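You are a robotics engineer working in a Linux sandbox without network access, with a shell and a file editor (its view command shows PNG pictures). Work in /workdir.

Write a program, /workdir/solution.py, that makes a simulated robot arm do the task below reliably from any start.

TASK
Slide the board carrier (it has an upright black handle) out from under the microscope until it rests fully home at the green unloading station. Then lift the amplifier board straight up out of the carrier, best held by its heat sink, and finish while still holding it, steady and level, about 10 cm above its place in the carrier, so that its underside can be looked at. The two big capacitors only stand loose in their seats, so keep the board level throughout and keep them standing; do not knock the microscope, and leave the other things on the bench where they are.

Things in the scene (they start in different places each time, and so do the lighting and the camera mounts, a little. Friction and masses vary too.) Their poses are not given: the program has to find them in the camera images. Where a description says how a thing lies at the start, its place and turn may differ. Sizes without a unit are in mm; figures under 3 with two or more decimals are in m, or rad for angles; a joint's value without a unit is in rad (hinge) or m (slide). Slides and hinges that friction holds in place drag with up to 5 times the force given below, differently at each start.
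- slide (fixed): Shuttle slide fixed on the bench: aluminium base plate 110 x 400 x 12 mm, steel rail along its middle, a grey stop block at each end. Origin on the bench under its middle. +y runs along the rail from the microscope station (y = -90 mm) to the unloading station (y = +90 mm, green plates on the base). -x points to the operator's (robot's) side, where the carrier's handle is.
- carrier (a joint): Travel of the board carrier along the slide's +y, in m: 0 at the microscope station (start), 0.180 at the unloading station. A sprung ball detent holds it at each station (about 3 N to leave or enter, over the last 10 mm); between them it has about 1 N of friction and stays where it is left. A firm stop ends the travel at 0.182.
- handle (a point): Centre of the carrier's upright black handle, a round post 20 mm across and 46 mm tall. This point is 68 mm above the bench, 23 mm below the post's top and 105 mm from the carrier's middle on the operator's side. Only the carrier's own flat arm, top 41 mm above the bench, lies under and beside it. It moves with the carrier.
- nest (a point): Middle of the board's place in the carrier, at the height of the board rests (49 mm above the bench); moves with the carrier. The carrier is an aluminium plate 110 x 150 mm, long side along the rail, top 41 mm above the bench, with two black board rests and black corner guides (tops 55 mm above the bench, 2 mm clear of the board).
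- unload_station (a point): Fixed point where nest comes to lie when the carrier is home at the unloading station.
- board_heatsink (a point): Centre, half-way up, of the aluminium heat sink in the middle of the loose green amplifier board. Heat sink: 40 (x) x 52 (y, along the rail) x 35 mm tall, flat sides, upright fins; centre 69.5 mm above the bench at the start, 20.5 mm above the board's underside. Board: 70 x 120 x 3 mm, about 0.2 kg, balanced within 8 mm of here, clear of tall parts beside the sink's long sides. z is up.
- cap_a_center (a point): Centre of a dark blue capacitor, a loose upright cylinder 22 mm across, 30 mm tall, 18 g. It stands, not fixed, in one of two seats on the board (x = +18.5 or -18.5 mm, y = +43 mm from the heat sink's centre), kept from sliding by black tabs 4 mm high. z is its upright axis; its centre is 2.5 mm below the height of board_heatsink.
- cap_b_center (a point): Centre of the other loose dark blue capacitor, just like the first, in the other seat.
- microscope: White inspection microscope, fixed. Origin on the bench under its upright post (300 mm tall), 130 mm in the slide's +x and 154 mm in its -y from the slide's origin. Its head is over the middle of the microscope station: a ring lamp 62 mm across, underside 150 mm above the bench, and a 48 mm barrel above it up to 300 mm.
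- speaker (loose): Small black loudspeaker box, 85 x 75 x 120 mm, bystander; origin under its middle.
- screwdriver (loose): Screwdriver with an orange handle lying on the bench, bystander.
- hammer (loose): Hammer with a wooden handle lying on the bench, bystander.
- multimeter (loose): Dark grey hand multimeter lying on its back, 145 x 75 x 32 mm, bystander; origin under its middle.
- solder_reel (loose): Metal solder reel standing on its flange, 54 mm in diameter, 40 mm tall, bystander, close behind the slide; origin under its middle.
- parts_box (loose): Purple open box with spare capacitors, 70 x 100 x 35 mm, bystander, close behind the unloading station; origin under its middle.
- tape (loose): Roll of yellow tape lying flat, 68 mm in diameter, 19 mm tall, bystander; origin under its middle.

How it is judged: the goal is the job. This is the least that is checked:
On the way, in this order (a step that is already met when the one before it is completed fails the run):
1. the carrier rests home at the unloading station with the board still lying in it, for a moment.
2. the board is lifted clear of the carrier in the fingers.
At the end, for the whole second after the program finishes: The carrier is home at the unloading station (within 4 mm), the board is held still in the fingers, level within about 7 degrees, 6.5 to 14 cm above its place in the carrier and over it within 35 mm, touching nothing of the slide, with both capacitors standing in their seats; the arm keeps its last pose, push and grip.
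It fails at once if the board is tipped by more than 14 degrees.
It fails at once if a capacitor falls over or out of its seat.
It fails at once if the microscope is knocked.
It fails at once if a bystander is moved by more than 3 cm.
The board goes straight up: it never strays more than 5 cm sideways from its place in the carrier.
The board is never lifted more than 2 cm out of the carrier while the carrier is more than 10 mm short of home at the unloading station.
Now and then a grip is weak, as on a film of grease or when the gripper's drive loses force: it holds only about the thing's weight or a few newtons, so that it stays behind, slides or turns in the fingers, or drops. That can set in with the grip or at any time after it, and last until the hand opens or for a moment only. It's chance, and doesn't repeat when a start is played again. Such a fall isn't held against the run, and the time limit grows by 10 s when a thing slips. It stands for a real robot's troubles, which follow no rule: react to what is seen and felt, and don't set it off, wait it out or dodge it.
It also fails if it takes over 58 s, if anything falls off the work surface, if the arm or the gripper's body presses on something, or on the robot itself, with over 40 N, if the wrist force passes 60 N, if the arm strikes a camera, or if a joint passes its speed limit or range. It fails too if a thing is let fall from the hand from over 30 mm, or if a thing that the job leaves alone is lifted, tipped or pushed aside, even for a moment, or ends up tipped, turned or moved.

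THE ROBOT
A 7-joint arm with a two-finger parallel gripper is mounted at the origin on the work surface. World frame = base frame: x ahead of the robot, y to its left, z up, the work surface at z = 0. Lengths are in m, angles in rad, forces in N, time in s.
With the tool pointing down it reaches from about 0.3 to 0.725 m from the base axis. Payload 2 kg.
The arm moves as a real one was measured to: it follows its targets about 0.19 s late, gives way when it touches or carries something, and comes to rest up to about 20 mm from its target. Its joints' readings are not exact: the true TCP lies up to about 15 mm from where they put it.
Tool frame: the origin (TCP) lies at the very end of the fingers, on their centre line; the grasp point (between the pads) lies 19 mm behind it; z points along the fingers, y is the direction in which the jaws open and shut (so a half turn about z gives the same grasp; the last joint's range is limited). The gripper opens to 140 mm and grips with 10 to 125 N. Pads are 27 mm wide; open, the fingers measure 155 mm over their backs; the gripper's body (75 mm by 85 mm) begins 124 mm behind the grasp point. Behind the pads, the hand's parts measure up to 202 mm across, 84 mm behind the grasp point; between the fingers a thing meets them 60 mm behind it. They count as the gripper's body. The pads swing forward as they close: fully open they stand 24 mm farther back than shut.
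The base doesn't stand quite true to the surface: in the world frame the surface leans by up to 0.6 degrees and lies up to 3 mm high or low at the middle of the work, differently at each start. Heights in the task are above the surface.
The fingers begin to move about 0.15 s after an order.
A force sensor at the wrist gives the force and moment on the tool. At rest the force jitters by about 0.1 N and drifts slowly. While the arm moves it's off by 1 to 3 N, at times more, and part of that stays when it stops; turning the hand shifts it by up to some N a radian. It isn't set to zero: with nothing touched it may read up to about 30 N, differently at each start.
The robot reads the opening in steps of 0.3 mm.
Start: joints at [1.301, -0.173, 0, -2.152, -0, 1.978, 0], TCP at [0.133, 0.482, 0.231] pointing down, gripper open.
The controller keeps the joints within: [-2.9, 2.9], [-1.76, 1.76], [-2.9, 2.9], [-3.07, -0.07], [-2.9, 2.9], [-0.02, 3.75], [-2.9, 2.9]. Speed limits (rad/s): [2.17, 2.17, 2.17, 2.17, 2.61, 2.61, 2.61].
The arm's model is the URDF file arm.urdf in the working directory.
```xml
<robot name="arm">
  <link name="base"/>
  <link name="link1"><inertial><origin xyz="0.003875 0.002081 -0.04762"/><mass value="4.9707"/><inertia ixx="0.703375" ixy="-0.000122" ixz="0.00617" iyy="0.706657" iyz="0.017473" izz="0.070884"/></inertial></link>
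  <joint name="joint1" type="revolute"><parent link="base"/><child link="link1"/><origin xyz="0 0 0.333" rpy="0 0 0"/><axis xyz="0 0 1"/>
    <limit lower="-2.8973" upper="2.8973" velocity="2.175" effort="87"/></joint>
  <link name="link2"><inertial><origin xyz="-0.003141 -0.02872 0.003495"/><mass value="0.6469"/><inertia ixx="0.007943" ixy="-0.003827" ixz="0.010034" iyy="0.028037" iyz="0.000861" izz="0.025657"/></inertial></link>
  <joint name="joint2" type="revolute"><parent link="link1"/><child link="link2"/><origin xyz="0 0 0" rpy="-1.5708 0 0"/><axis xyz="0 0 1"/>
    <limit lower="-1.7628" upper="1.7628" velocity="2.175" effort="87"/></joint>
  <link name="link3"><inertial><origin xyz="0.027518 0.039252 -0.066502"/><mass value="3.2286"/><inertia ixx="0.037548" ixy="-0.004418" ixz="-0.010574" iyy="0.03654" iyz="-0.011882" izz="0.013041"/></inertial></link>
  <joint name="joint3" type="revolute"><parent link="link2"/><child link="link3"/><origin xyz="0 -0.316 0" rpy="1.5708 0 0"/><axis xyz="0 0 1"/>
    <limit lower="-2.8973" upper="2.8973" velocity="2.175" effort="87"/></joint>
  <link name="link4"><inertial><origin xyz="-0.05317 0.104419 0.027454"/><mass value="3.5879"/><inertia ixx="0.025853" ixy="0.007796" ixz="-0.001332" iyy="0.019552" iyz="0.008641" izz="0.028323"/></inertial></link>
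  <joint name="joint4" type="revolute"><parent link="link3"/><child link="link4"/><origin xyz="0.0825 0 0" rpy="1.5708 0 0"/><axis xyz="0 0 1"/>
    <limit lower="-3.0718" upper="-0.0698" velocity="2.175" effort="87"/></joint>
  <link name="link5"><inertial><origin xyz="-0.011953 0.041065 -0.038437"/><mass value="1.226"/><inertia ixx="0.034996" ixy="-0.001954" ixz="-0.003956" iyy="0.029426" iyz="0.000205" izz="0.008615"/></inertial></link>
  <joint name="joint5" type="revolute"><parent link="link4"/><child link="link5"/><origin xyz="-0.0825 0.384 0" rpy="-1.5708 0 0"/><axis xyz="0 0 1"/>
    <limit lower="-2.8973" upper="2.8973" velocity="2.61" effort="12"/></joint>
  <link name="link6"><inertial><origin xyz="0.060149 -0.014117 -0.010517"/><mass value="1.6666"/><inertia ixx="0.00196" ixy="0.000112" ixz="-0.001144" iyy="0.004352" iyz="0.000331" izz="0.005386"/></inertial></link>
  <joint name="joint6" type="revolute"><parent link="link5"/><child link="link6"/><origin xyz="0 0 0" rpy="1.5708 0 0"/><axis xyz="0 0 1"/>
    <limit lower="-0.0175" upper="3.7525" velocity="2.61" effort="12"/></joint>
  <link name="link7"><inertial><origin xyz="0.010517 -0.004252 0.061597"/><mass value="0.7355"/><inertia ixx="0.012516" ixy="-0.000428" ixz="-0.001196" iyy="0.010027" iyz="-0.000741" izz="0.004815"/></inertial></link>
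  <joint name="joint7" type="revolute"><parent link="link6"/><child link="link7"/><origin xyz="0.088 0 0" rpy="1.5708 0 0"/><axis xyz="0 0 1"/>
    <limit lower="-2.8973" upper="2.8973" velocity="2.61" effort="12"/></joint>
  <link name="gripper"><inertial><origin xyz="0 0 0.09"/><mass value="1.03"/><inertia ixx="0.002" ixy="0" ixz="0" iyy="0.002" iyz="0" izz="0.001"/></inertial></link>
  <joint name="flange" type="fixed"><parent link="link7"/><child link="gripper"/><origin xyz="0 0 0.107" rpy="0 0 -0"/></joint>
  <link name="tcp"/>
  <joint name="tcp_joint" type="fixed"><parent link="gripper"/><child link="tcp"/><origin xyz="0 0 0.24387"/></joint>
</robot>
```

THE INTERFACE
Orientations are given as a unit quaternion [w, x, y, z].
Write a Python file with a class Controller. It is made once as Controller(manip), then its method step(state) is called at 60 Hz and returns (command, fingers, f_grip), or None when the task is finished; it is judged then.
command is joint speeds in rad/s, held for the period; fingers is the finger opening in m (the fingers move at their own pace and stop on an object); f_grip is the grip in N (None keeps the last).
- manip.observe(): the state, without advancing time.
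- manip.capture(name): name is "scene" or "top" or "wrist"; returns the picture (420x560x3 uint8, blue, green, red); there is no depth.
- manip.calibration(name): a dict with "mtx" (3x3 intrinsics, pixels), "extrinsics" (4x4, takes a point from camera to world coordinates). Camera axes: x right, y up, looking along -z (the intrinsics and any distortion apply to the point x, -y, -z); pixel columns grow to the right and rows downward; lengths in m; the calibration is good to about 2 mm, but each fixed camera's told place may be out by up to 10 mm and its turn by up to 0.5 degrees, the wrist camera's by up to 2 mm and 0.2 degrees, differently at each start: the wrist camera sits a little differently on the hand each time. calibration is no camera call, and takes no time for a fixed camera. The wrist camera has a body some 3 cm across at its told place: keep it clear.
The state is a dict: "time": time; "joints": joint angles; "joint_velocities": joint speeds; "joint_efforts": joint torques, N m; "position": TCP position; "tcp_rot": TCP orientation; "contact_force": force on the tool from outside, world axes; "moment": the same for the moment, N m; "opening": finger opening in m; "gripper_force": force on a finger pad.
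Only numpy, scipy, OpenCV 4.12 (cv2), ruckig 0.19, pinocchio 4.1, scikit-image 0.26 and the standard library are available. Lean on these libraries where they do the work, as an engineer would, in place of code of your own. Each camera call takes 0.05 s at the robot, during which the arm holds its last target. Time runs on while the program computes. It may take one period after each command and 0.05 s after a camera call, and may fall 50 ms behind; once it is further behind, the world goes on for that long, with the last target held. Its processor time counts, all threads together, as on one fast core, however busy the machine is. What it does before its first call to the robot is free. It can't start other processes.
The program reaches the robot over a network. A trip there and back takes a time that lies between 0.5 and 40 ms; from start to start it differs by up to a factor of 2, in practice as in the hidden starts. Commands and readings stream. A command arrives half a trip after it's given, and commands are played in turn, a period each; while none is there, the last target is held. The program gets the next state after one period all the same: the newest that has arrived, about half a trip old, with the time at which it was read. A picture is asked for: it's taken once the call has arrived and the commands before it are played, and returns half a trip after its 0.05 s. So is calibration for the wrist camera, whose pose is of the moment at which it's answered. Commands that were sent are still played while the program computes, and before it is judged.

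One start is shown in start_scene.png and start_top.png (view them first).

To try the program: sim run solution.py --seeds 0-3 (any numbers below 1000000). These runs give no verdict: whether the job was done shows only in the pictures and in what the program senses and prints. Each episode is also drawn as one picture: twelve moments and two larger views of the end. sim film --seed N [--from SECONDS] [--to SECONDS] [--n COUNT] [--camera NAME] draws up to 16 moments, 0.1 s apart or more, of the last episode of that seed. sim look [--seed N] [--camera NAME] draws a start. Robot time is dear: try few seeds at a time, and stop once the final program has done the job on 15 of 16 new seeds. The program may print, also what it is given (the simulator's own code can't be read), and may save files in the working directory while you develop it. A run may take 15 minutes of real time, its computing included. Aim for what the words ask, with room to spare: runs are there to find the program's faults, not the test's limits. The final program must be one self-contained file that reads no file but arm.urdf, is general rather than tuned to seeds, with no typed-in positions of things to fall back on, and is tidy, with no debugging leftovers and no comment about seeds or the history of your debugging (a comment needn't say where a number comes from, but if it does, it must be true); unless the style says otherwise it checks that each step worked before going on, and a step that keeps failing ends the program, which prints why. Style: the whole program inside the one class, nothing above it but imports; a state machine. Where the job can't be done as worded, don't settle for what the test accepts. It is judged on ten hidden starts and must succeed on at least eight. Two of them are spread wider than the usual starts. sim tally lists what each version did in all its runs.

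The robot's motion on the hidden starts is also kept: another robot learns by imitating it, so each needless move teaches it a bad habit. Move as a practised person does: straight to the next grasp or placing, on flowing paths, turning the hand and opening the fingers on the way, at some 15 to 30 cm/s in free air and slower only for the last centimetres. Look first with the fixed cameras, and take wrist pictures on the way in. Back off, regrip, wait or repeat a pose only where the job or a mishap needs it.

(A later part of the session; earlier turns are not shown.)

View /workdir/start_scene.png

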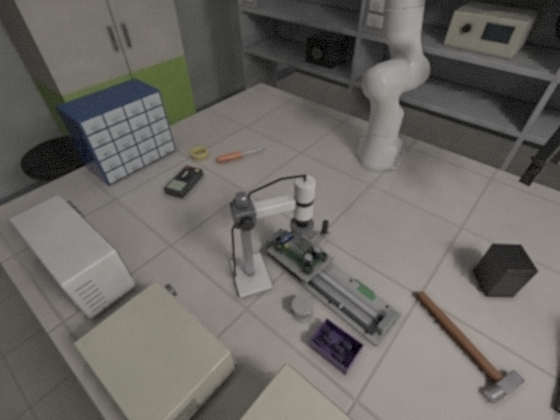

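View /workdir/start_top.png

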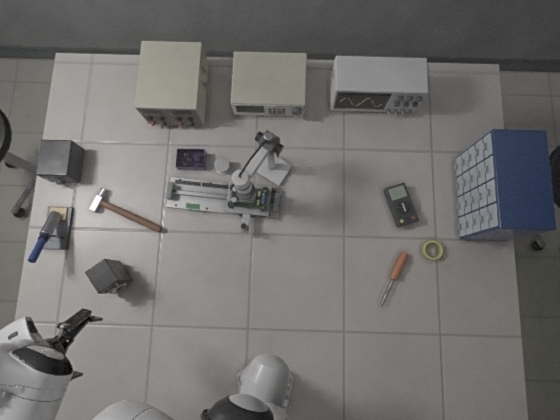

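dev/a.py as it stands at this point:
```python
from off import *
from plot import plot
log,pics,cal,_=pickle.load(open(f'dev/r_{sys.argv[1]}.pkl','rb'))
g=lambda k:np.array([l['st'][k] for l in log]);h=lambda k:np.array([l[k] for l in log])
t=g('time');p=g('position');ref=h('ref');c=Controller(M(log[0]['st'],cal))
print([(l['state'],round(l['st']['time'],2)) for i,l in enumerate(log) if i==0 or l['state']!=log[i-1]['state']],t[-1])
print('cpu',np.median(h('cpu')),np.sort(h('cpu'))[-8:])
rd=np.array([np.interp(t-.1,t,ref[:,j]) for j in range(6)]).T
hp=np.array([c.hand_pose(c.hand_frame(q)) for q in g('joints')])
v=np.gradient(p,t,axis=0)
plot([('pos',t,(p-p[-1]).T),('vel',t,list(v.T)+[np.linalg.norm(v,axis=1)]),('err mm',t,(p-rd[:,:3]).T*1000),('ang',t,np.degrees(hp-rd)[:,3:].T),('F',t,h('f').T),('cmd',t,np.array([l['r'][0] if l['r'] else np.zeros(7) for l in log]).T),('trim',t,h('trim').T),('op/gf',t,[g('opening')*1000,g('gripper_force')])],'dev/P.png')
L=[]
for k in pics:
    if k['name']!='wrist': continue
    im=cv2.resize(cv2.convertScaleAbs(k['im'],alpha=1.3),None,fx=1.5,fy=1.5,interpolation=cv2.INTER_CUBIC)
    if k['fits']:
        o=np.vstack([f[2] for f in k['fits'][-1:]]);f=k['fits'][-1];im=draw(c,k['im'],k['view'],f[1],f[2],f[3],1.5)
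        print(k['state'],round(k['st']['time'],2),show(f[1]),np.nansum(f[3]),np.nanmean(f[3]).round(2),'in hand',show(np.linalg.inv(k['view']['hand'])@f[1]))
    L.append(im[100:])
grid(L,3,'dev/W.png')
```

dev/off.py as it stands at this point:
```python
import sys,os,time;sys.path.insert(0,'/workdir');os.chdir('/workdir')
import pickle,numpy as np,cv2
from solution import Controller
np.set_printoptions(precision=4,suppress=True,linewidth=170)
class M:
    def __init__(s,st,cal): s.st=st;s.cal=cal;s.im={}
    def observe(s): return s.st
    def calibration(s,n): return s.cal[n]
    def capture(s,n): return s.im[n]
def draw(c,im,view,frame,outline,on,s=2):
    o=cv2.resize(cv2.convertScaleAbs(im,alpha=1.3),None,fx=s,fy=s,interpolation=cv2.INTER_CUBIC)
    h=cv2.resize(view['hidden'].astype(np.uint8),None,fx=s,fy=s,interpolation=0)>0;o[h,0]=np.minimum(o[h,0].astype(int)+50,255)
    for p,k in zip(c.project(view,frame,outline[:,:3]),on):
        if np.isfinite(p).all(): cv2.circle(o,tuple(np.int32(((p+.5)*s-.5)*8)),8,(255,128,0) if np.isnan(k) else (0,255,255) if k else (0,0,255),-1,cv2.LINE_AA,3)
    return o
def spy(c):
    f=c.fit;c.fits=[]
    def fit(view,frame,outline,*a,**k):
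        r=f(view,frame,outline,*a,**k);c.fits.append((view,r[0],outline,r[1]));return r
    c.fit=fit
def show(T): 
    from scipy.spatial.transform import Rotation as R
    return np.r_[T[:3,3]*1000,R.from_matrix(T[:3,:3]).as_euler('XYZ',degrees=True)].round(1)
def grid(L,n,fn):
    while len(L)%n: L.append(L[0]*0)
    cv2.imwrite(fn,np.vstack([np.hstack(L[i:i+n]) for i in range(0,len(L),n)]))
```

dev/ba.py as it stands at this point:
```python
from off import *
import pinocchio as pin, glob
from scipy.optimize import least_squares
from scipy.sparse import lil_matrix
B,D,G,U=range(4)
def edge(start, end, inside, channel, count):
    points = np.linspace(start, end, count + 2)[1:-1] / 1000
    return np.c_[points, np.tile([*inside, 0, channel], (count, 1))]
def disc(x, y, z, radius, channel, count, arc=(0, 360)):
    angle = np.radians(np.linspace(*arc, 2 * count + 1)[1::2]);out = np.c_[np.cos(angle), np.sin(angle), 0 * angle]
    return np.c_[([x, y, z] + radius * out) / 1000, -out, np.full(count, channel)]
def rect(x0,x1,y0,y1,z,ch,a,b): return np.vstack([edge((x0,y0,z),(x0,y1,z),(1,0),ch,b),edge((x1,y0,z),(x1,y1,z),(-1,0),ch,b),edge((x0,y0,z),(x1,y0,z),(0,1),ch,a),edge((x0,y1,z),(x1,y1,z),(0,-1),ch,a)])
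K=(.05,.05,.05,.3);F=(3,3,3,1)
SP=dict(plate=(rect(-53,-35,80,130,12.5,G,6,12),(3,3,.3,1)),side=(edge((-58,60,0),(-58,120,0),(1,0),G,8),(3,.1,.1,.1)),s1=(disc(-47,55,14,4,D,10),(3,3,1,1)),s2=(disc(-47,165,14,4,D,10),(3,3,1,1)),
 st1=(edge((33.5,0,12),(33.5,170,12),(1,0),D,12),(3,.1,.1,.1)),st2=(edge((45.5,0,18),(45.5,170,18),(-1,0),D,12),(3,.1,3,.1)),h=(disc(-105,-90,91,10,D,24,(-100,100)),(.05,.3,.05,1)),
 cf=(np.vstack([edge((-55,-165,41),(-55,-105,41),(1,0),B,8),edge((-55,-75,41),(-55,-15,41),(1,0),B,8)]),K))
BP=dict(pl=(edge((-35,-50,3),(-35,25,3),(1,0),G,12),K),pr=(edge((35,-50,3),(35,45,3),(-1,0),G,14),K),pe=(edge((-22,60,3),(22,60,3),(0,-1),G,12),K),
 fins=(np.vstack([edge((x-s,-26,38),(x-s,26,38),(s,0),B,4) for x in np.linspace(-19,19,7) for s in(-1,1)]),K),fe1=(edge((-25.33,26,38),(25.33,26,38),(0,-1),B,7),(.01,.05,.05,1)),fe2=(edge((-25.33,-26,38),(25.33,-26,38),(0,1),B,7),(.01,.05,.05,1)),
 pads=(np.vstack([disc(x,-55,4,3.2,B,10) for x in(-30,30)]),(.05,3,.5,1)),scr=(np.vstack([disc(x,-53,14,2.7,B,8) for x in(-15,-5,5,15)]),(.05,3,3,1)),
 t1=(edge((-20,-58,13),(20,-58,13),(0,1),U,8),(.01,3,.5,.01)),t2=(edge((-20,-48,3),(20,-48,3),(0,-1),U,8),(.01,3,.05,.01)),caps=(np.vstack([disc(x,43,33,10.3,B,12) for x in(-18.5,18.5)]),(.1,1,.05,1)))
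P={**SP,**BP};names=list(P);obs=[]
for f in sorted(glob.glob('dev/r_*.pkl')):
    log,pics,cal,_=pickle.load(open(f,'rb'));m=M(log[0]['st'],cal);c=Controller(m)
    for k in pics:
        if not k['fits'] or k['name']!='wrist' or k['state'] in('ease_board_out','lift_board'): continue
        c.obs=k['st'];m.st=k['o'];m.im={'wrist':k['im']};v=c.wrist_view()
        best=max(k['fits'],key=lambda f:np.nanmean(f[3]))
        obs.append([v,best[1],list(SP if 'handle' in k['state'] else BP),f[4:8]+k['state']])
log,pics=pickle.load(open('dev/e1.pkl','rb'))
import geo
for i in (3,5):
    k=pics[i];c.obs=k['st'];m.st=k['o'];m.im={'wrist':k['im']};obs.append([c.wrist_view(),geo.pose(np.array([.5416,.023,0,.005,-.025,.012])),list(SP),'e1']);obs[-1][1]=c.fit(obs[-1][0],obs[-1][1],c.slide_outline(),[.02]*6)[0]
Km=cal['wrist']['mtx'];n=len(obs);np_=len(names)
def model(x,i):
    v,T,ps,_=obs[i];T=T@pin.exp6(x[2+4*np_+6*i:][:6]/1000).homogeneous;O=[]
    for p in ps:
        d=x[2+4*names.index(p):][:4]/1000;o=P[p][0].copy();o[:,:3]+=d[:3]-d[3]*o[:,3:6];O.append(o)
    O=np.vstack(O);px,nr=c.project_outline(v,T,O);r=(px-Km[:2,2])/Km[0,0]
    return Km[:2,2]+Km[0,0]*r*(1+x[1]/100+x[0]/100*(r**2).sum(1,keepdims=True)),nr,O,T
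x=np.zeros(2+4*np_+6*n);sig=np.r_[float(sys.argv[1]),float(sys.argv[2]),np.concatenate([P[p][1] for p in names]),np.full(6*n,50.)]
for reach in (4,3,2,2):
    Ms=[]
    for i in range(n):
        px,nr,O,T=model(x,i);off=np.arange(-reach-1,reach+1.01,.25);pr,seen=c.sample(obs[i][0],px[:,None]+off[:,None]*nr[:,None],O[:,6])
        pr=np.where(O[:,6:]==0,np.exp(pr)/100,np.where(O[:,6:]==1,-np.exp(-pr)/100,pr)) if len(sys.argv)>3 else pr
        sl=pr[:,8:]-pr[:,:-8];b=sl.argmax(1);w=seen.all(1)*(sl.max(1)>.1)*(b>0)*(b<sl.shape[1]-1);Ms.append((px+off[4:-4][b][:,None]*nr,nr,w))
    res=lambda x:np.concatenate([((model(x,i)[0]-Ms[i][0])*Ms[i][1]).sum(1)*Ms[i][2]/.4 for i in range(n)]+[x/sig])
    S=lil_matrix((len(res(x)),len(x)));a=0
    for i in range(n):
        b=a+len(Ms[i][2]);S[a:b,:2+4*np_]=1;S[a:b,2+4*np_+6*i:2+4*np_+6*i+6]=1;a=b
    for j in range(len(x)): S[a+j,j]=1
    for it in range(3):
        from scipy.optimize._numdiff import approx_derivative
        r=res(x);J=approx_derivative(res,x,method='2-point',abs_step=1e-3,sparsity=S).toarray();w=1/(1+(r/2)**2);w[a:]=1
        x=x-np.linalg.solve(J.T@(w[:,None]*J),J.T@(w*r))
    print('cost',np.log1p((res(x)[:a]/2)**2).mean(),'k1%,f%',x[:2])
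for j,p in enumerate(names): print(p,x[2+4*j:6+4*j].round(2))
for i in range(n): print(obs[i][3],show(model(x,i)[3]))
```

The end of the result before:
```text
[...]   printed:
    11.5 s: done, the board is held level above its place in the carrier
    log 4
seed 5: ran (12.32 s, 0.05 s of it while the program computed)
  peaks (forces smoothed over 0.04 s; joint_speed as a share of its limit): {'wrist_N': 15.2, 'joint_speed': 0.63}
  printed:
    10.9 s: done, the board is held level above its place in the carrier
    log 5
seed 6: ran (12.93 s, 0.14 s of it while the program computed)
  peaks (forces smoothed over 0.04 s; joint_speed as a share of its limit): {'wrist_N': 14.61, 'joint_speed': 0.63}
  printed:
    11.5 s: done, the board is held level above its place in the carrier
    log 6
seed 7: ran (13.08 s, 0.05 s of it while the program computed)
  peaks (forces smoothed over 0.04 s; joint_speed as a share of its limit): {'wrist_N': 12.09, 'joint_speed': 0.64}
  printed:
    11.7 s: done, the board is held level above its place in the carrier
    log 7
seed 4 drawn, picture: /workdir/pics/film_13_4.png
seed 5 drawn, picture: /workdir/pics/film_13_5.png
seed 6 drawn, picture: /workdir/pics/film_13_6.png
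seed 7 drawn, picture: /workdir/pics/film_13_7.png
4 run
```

```bash
cd /workdir; for k in 4 5 7 6; do python dev/a.py $k; done; cat > dev/s.py <<'E'
from off import *
for r in sys.argv[1:]:
    log,pics,cal,_=pickle.load(open(f'dev/r_{r}.pkl','rb'))
    S=[l for l in log if l['state']=='seat_carrier'];D=[l for l in log if l['state']=='slide_carrier'];E=[l for l in log if l['state']=='release_handle']
    print(r,'travel at stop',round(S[-2]['travel']*1000,1),'drag',max(np.linalg.norm(l['f'][:2]) for l in D[10:]).round(1),'seatF',[round(float(np.linalg.norm(l['f'][:2])),1) for l in S[::6]],'open',D[5]['st']['opening'].__round__(4),log[-1]['st']['opening'].__round__(4),'q7',log[-1]['st']['joints'][6].round(2),'end',round(log[-1]['st']['time'],1))
E
python dev/s.py 1 2 3 4 5 6 7
```

View /workdir/dev/W.png

View /workdir/dev/P.png

```text
[('locate', 0.01), ('approach_handle', 0.13), ('aim_at_handle', 2.35), ('descend_to_handle', 3.32), ('grip_handle', 4.27), ('slide_carrier', 4.63), ('seat_carrier', 5.8), ('release_handle', 6.75), ('cross_to_board', 6.97), ('aim_at_board', 7.3), ('descend_to_sink', 8.4), ('grip_sink', 9.32), ('ease_board_out', 9.7), ('lift_board', 10.25), ('hold_board', 10.75)] 11.5167
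cpu 0.0 [0.0318 0.0336 0.0353 0.0409 0.0507 0.0532 0.0604 0.2684]
approach_handle 2.27 [661.2  64.8   5.8   1.1  -0.4 -16.6] 56.0 0.71 in hand [ 248.8   28.8  176.3 -178.9   -0.3   -9.5]
aim_at_handle 3.23 [661.5  65.3  -1.    0.5  -1.  -16.2] 83.0 0.87 in hand [ 119.8  -90.3  132.  -179.2   -0.9   -0.2]
aim_at_board 8.32 [682.6 159.9  50.6  -2.   -1.  -16.4] 134.0 0.92 in hand [   6.2  -17.6   74.9 -179.9   -2.5   70.5]
grip_sink 9.62 [681.8 161.9  50.9  -2.   -1.4 -16.2] 92.0 0.93 in hand [  -0.3    0.8    9.9 -179.7   -0.    90.4]
ease_board_out 10.17 [682.4 161.5  58.9  -2.1  -1.5 -16.3] 91.0 0.92 in hand [  -0.3    0.8    9.8 -179.6   -0.1   90.4]
lift_board 10.67 [682.8 160.9  91.7  -2.   -1.1 -16.2] 94.0 0.95 in hand [  -0.2    1.1   10.2 -180.    -0.    90.5]
hold_board 11.52 [682.4 158.3 150.8  -2.3  -0.6 -16.1] 94.0 0.95 in hand [ -0.1   1.1  10.5 179.9  -0.1  90.5]
[('locate', 0.01), ('approach_handle', 0.13), ('aim_at_handle', 2.08), ('descend_to_handle', 2.77), ('grip_handle', 3.64), ('slide_carrier', 4.01), ('seat_carrier', 5.17), ('release_handle', 6.17), ('cross_to_board', 6.39), ('aim_at_board', 6.71), ('descend_to_sink', 7.81), ('grip_sink', 8.74), ('ease_board_out', 9.12), ('lift_board', 9.68), ('hold_board', 10.18)] 10.9417
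cpu 0.0 [0.0303 0.0358 0.0494 0.0498 0.0576 0.0615 0.0862 0.2164]
approach_handle 2.0 [602.9 162.5   3.7   0.2   1.   -7.6] 34.0 0.38 in hand [ 224.6   44.   179.2 -179.8    1.   -12.5]
aim_at_handle 2.7 [609.8 158.5   2.2   0.6  -0.6  -9.5] 74.0 0.82 in hand [ 139.3  -83.7  144.3 -179.4   -0.5   -1.7]
aim_at_board 7.72 [622.2 256.3  52.2  -1.   -1.6  -9.2] 125.0 0.86 in hand [   3.8  -20.    76.2 -179.2   -1.5   71. ]
grip_sink 9.04 [621.8 258.   52.2  -0.6  -1.7  -9.1] 93.0 0.94 in hand [  -0.3    0.4   10.4 -180.     0.2   90.3]
ease_board_out 9.59 [622.2 257.9  59.8  -0.6  -1.8  -9.1] 95.0 0.96 in hand [  -0.3    0.4   10.6 -180.     0.3   90.3]
lift_board 10.09 [622.9 257.5  92.9  -0.7  -1.8  -9.2] 98.0 0.97 in hand [  -0.2    0.4   10.7 -180.     0.3   90.3]
hold_board 10.94 [622.  256.1 152.7  -1.1  -1.7  -9.4] 96.0 0.96 in hand [  -0.1    0.3   10.9 -179.8    0.1   90.2]
[('locate', 0.02), ('approach_handle', 0.15), ('aim_at_handle', 2.52), ('descend_to_handle', 3.34), ('grip_handle', 4.31), ('slide_carrier', 4.69), ('seat_carrier', 5.86), ('release_handle', 6.81), ('cross_to_board', 7.04), ('aim_at_board', 7.36), ('descend_to_sink', 8.47), ('grip_sink', 9.43), ('ease_board_out', 9.84), ('lift_board', 10.4), ('hold_board', 10.92)] 11.7
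cpu 0.0 [0.0393 0.0432 0.0444 0.0468 0.0493 0.0511 0.0668 0.1989]
approach_handle 2.43 [612.4   4.   12.2   0.7  -0.  -10.7] 63.0 0.7 in hand [ 223.7   15.3  169.7 -179.4    0.1   -1. ]
aim_at_handle 3.24 [613.1   1.2   4.2   0.5  -1.  -11.5] 83.0 0.88 in hand [ 120.6  -88.2  138.1 -179.3   -0.8   -1. ]
aim_at_board 8.38 [626.8  98.3  53.6  -1.6  -1.9 -10.5] 131.0 0.89 in hand [   6.5  -16.7   77.6 -179.4   -2.1   71.3]
grip_sink 9.75 [626.1 100.7  54.3  -1.4  -1.9 -10.8] 97.0 0.97 in hand [ -0.3   1.6   9.5 179.9   0.   90.1]
ease_board_out 10.31 [626.4 100.3  61.7  -1.5  -2.  -10.8] 97.0 0.97 in hand [ -0.3   1.6   9.5 180.   -0.   90.1]
lift_board 10.82 [626.8  99.4  94.   -1.6  -1.8 -10.7] 98.0 0.98 in hand [ -0.2   1.7   9.8 179.8  -0.   90.1]
hold_board 11.7 [626.6  97.8 154.7  -1.7  -1.6 -10.2] 96.0 0.96 in hand [ -0.1   1.8   9.9 179.6  -0.   90.2]
[('locate', 0.01), ('approach_handle', 0.17), ('aim_at_handle', 2.43), ('descend_to_handle', 3.28), ('grip_handle', 4.23), ('slide_carrier', 4.6), ('seat_carrier', 5.77), ('release_handle', 6.78), ('cross_to_board', 7.0), ('aim_at_board', 7.33), ('descend_to_sink', 8.43), ('grip_sink', 9.33), ('ease_board_out', 9.72), ('lift_board', 10.25), ('hold_board', 10.75)] 11.5
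cpu 0.0 [0.0294 0.0406 0.0451 0.0478 0.048  0.0608 0.0637 0.2193]
approach_handle 2.35 [560.9  21.7   7.9   1.   -0.1  -6.3] 75.0 0.82 in hand [ 212.6   27.9  173.2 -179.1   -0.    -2.3]
aim_at_handle 3.2 [561.3  21.8   0.9   0.8  -0.4  -6. ] 82.0 0.87 in hand [ 121.8  -90.5  137.  -179.1   -0.4   -0.6]
aim_at_board 8.35 [566.5 119.1  54.8  -1.4  -1.2  -6.2] 131.0 0.9 in hand [   8.1  -16.6   72.6 -179.8   -2.2   70.6]
grip_sink 9.63 [566.1 121.2  54.8  -1.1  -1.2  -6.1] 91.0 0.9 in hand [ -0.6   0.5  10.1 180.    0.2  90.4]
ease_board_out 10.17 [566.2 121.2  62.5  -1.1  -1.3  -6.1] 91.0 0.9 in hand [ -0.6   0.5  10.2 180.    0.2  90.3]
lift_board 10.67 [567.2 120.3  95.4  -1.3  -1.3  -6.3] 88.0 0.87 in hand [ -0.3   0.5  10.7 180.    0.1  90.2]
hold_board 11.5 [566.1 118.7 155.2  -1.5  -0.9  -6.4] 91.0 0.9 in hand [ -0.4   0.7  10.6 179.8   0.2  90.4]
1 travel at stop 188.5 drag 8.2 seatF [4.9, 4.4, 4.7, 5.3, 6.5, 8.3, 8.4, 9.9, 12.1] open 0.0183 0.0382 q7 2.03 end 11.6
2 travel at stop 190.5 drag 4.5 seatF [1.5, 1.5, 1.6, 1.2, 1.4, 2.0, 4.0, 2.7, 6.0, 6.0, 9.5] open 0.0186 0.0382 q7 1.55 end 12.3
3 travel at stop 190.0 drag 7.8 seatF [5.4, 4.6, 4.6, 5.2, 5.9, 7.1, 7.6, 5.8, 9.9, 12.3] open 0.0186 0.0382 q7 1.8 end 12.1
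4 travel at stop 187.2 drag 6.1 seatF [4.2, 4.2, 3.4, 3.0, 3.1, 4.1, 6.5, 8.1, 6.6, 10.0] open 0.0186 0.0382 q7 2.12 end 11.5
5 travel at stop 186.3 drag 5.2 seatF [3.0, 3.1, 2.9, 3.0, 3.1, 4.7, 6.5, 6.7, 4.3, 9.6] open 0.0183 0.0382 q7 2.16 end 10.9
6 travel at stop 189.7 drag 7.0 seatF [3.4, 3.0, 2.3, 2.5, 2.7, 3.8, 5.8, 6.9, 4.6, 10.4, 11.2] open 0.0183 0.0382 q7 1.93 end 11.5
7 travel at stop 188.7 drag 5.1 seatF [4.2, 3.9, 3.1, 3.2, 3.4, 4.1, 5.6, 7.2, 6.1, 9.1] open 0.0183 0.0382 q7 1.94 end 11.7
```

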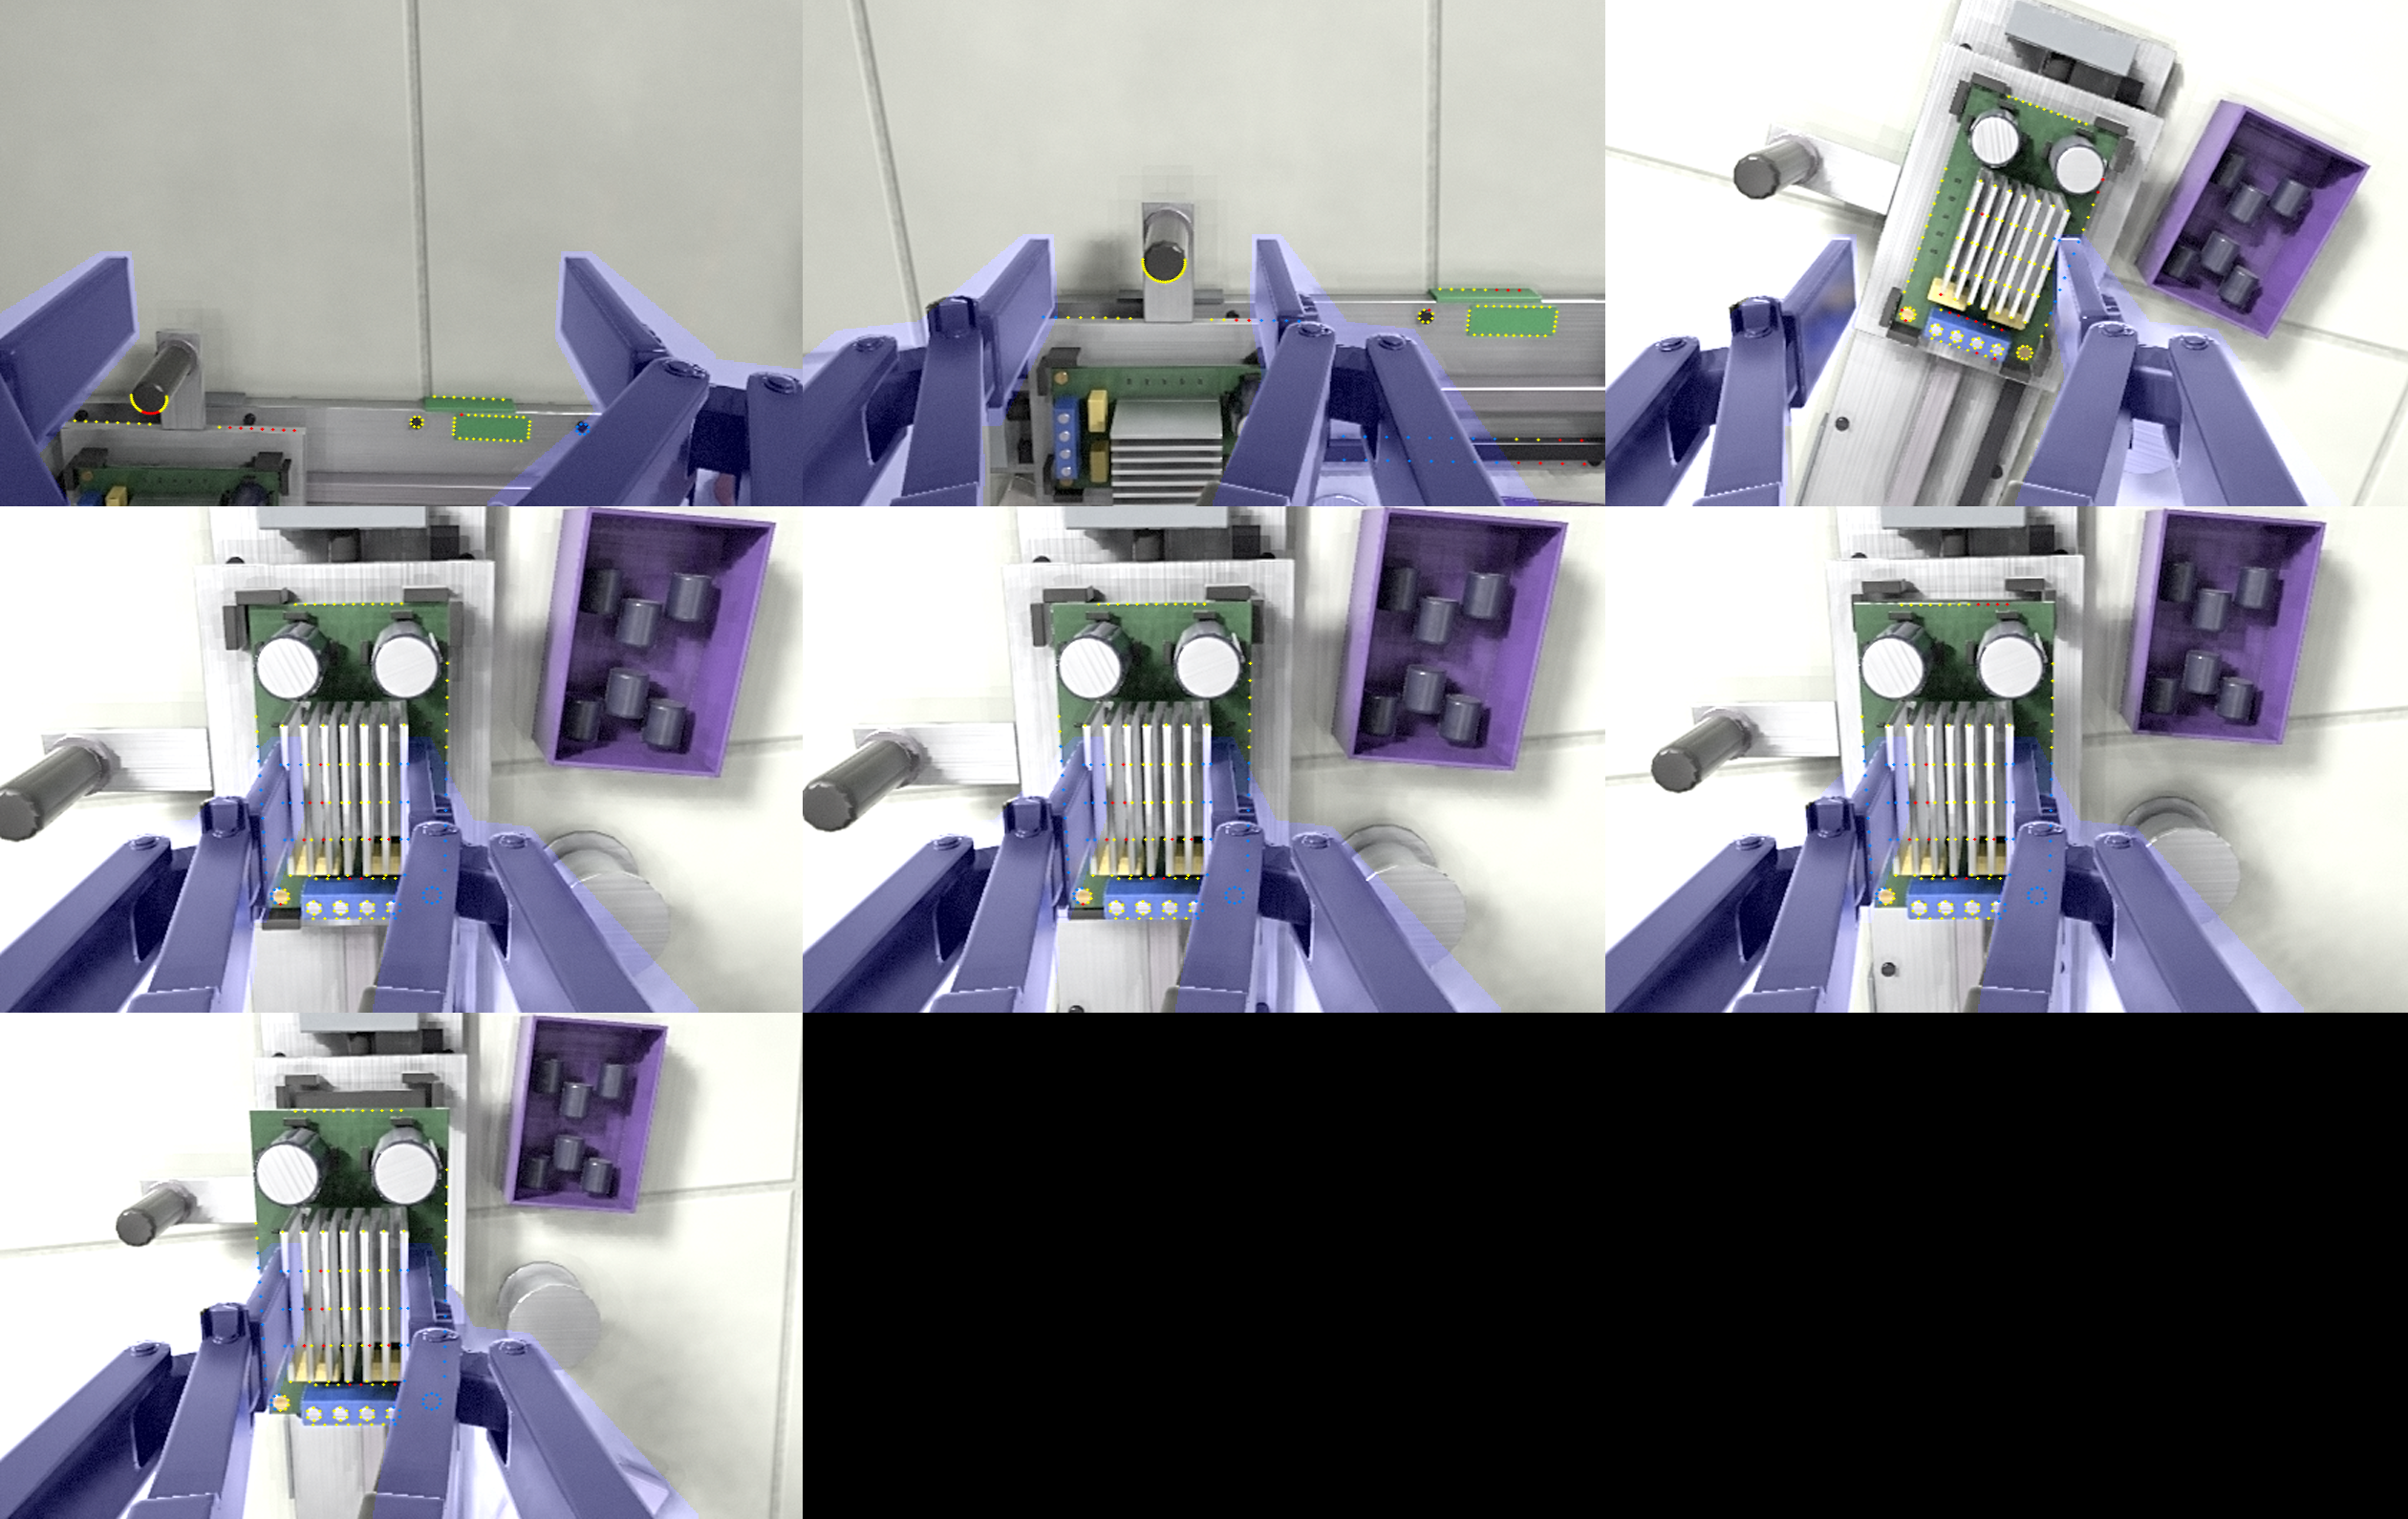

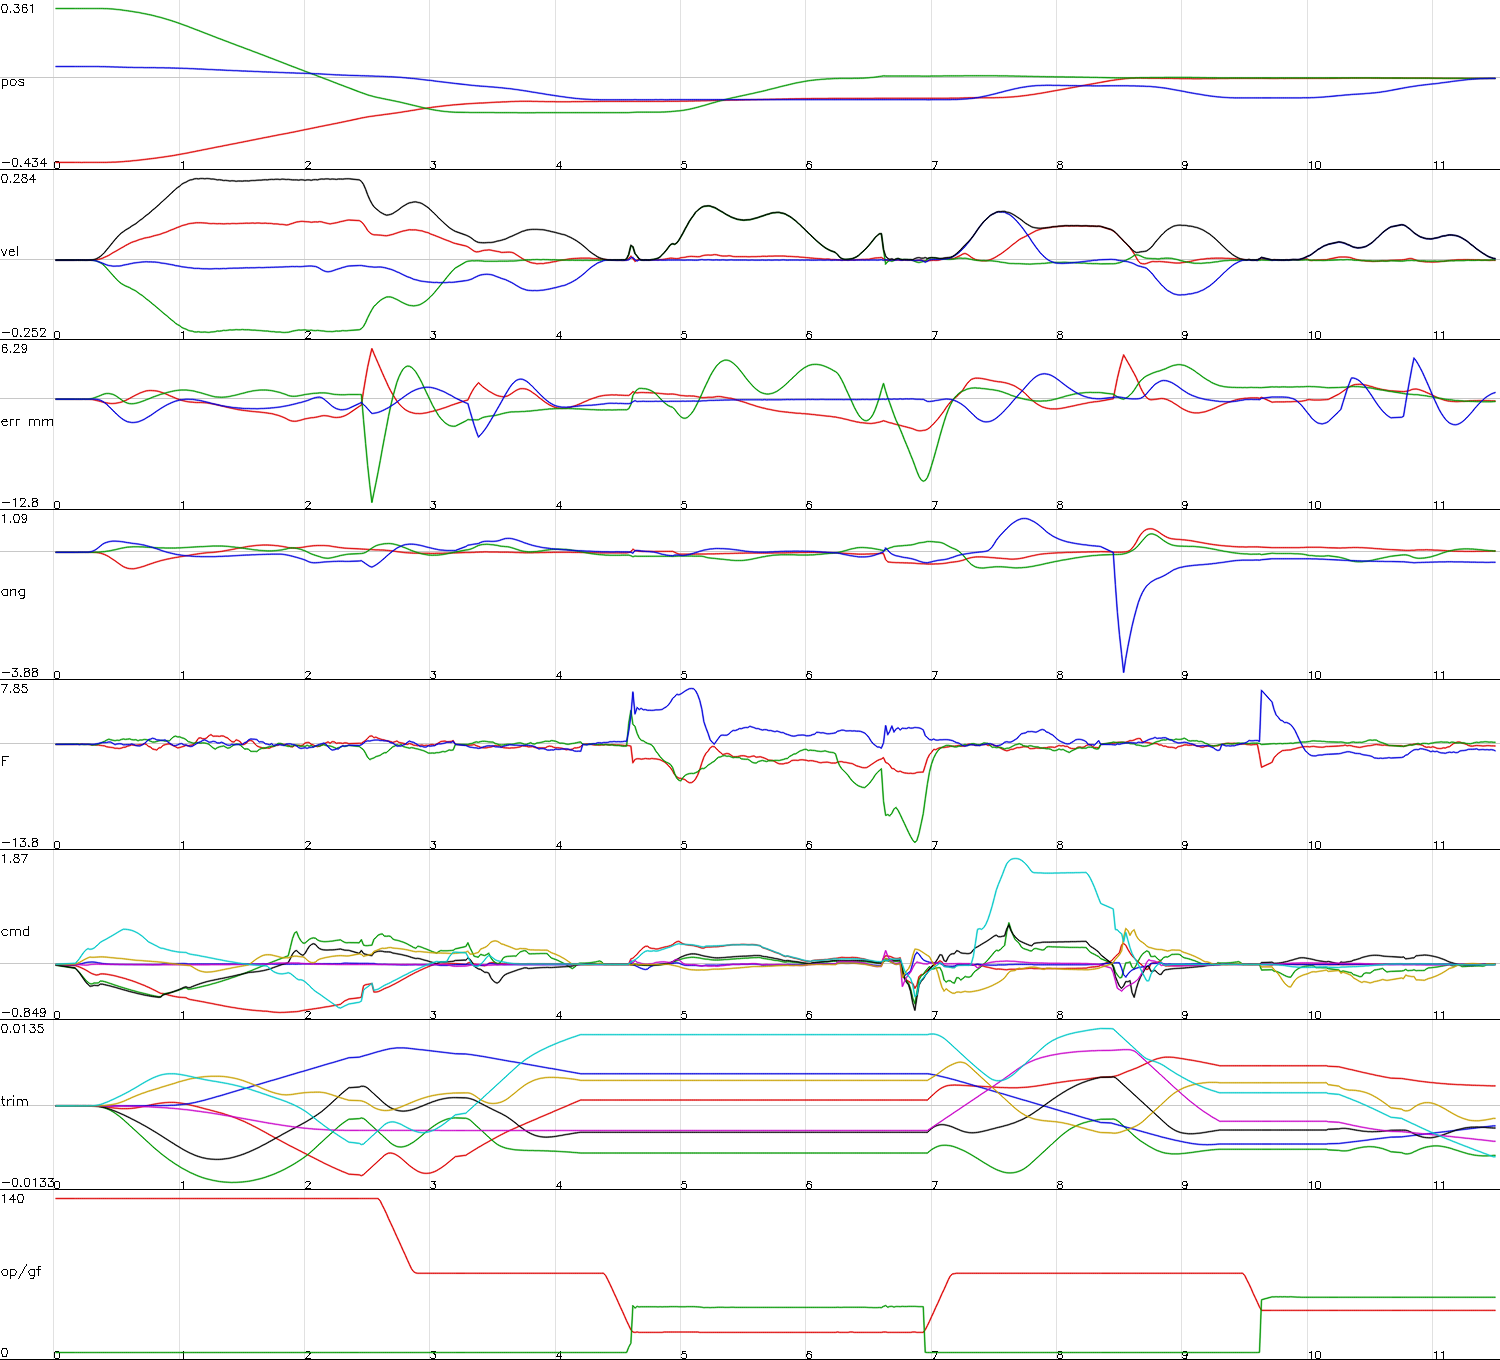

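```bash
cd /workdir; python - <<'E'
s=open('dev/ba.py').read()
s=s.replace("(3,3,.3,1))","(.3,3,.3,1))").replace("(.05,.3,.05,1))","(.05,1,5,1))").replace("B,8)]),K))","B,8)]),(.05,.05,8,.05)))")
s=s.replace("k['state'] in('ease_board_out','lift_board')","'handle' not in k['state'] or np.nanmean(k['fits'][-1][3])<.6")
open('dev/ba2.py','w').write(s)
E
python dev/ba2.py .001 .001 | grep -v '\[-*0\. -*0\. -*0\. -*0\.\]'; cat > dev/t7.py <<'E'
from off import *
L=[]
for r,i in ((5,1),(4,1),(7,2),(2,2)):
    log,pics,cal,_=pickle.load(open(f'dev/r_{r}.pkl','rb'));c=Controller(M(log[0]['st'],cal));k=pics[i];f=k['fits'][-1]
    L.append(draw(c,k['im'],k['view'],f[1],f[2],f[3],3)[570:1260,:] if i==1 else draw(c,k['im'],k['view'],f[1],f[2],f[3],3)[500:1000,:])
cv2.imwrite('dev/Z.png',np.vstack(L))
E
python dev/t7.py
```

View /workdir/dev/Z.png

```text
cost 0.14206401638995322 k1%,f% [0. 0.]
cost 0.12520253618334648 k1%,f% [-0.  0.]
cost 0.11523933191119588 k1%,f% [-0.  0.]
cost 0.11465869421289009 k1%,f% [-0.  0.]
plate [ 0.17 -1.34  0.1  -0.33]
side [-0.34 -0.    0.01  0.  ]
s1 [ 0.03 -1.03 -0.66 -0.06]
s2 [ 0.19 -1.65 -1.06 -0.03]
st1 [-3.14 -0.   -0.    0.  ]
st2 [-2.77  0.   -1.2  -0.  ]
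h [-0.    0.47 -1.22 -0.89]
cf [-0.    0.   -8.11  0.  ]
r_0.approach_handle [542.1  25.7  10.7   0.4  -2.7   1.4]
r_0.aim_at_handle [543.4  23.4  -0.2   0.3  -2.8   1.9]
r_1.approach_handle [559.8 -29.2  21.2  -1.6   0.7 -18.4]
r_1.aim_at_handle [564.1 -31.6   8.7  -0.7  -2.3 -17.7]
r_2.approach_handle [614.9  23.6  10.5  -0.2  -2.2  14.2]
r_2.aim_at_handle [616.5  21.7  -0.2   0.1  -1.7  14.7]
r_3.approach_handle [ 533.2 -153.9    4.5    0.2    0.7  -16.1]
r_3.aim_at_handle [ 530.6 -154.8    4.1   -1.    -1.5  -15.5]
r_4.approach_handle [661.7  65.8  11.3  -0.1  -2.1 -15.5]
r_4.aim_at_handle [660.7  65.1   6.5  -0.9  -2.1 -15.5]
r_5.aim_at_handle [607.1 156.7  13.5  -1.2  -1.7  -9.5]
r_6.approach_handle [556.3  21.5  21.2  -2.3  -1.8  -6.8]
r_6.aim_at_handle [560.6  21.3   7.8  -0.3  -1.6  -5.4]
r_7.approach_handle [615.3   6.9   8.    3.4   0.2  -8.9]
r_7.aim_at_handle [614.9   2.1   7.7  -0.1  -2.7 -10.4]
e1 [540.8  24.5   9.7  -1.4  -2.5   0.8]
e1 [541.5  22.9   2.3  -0.1  -2.6   1.9]
```

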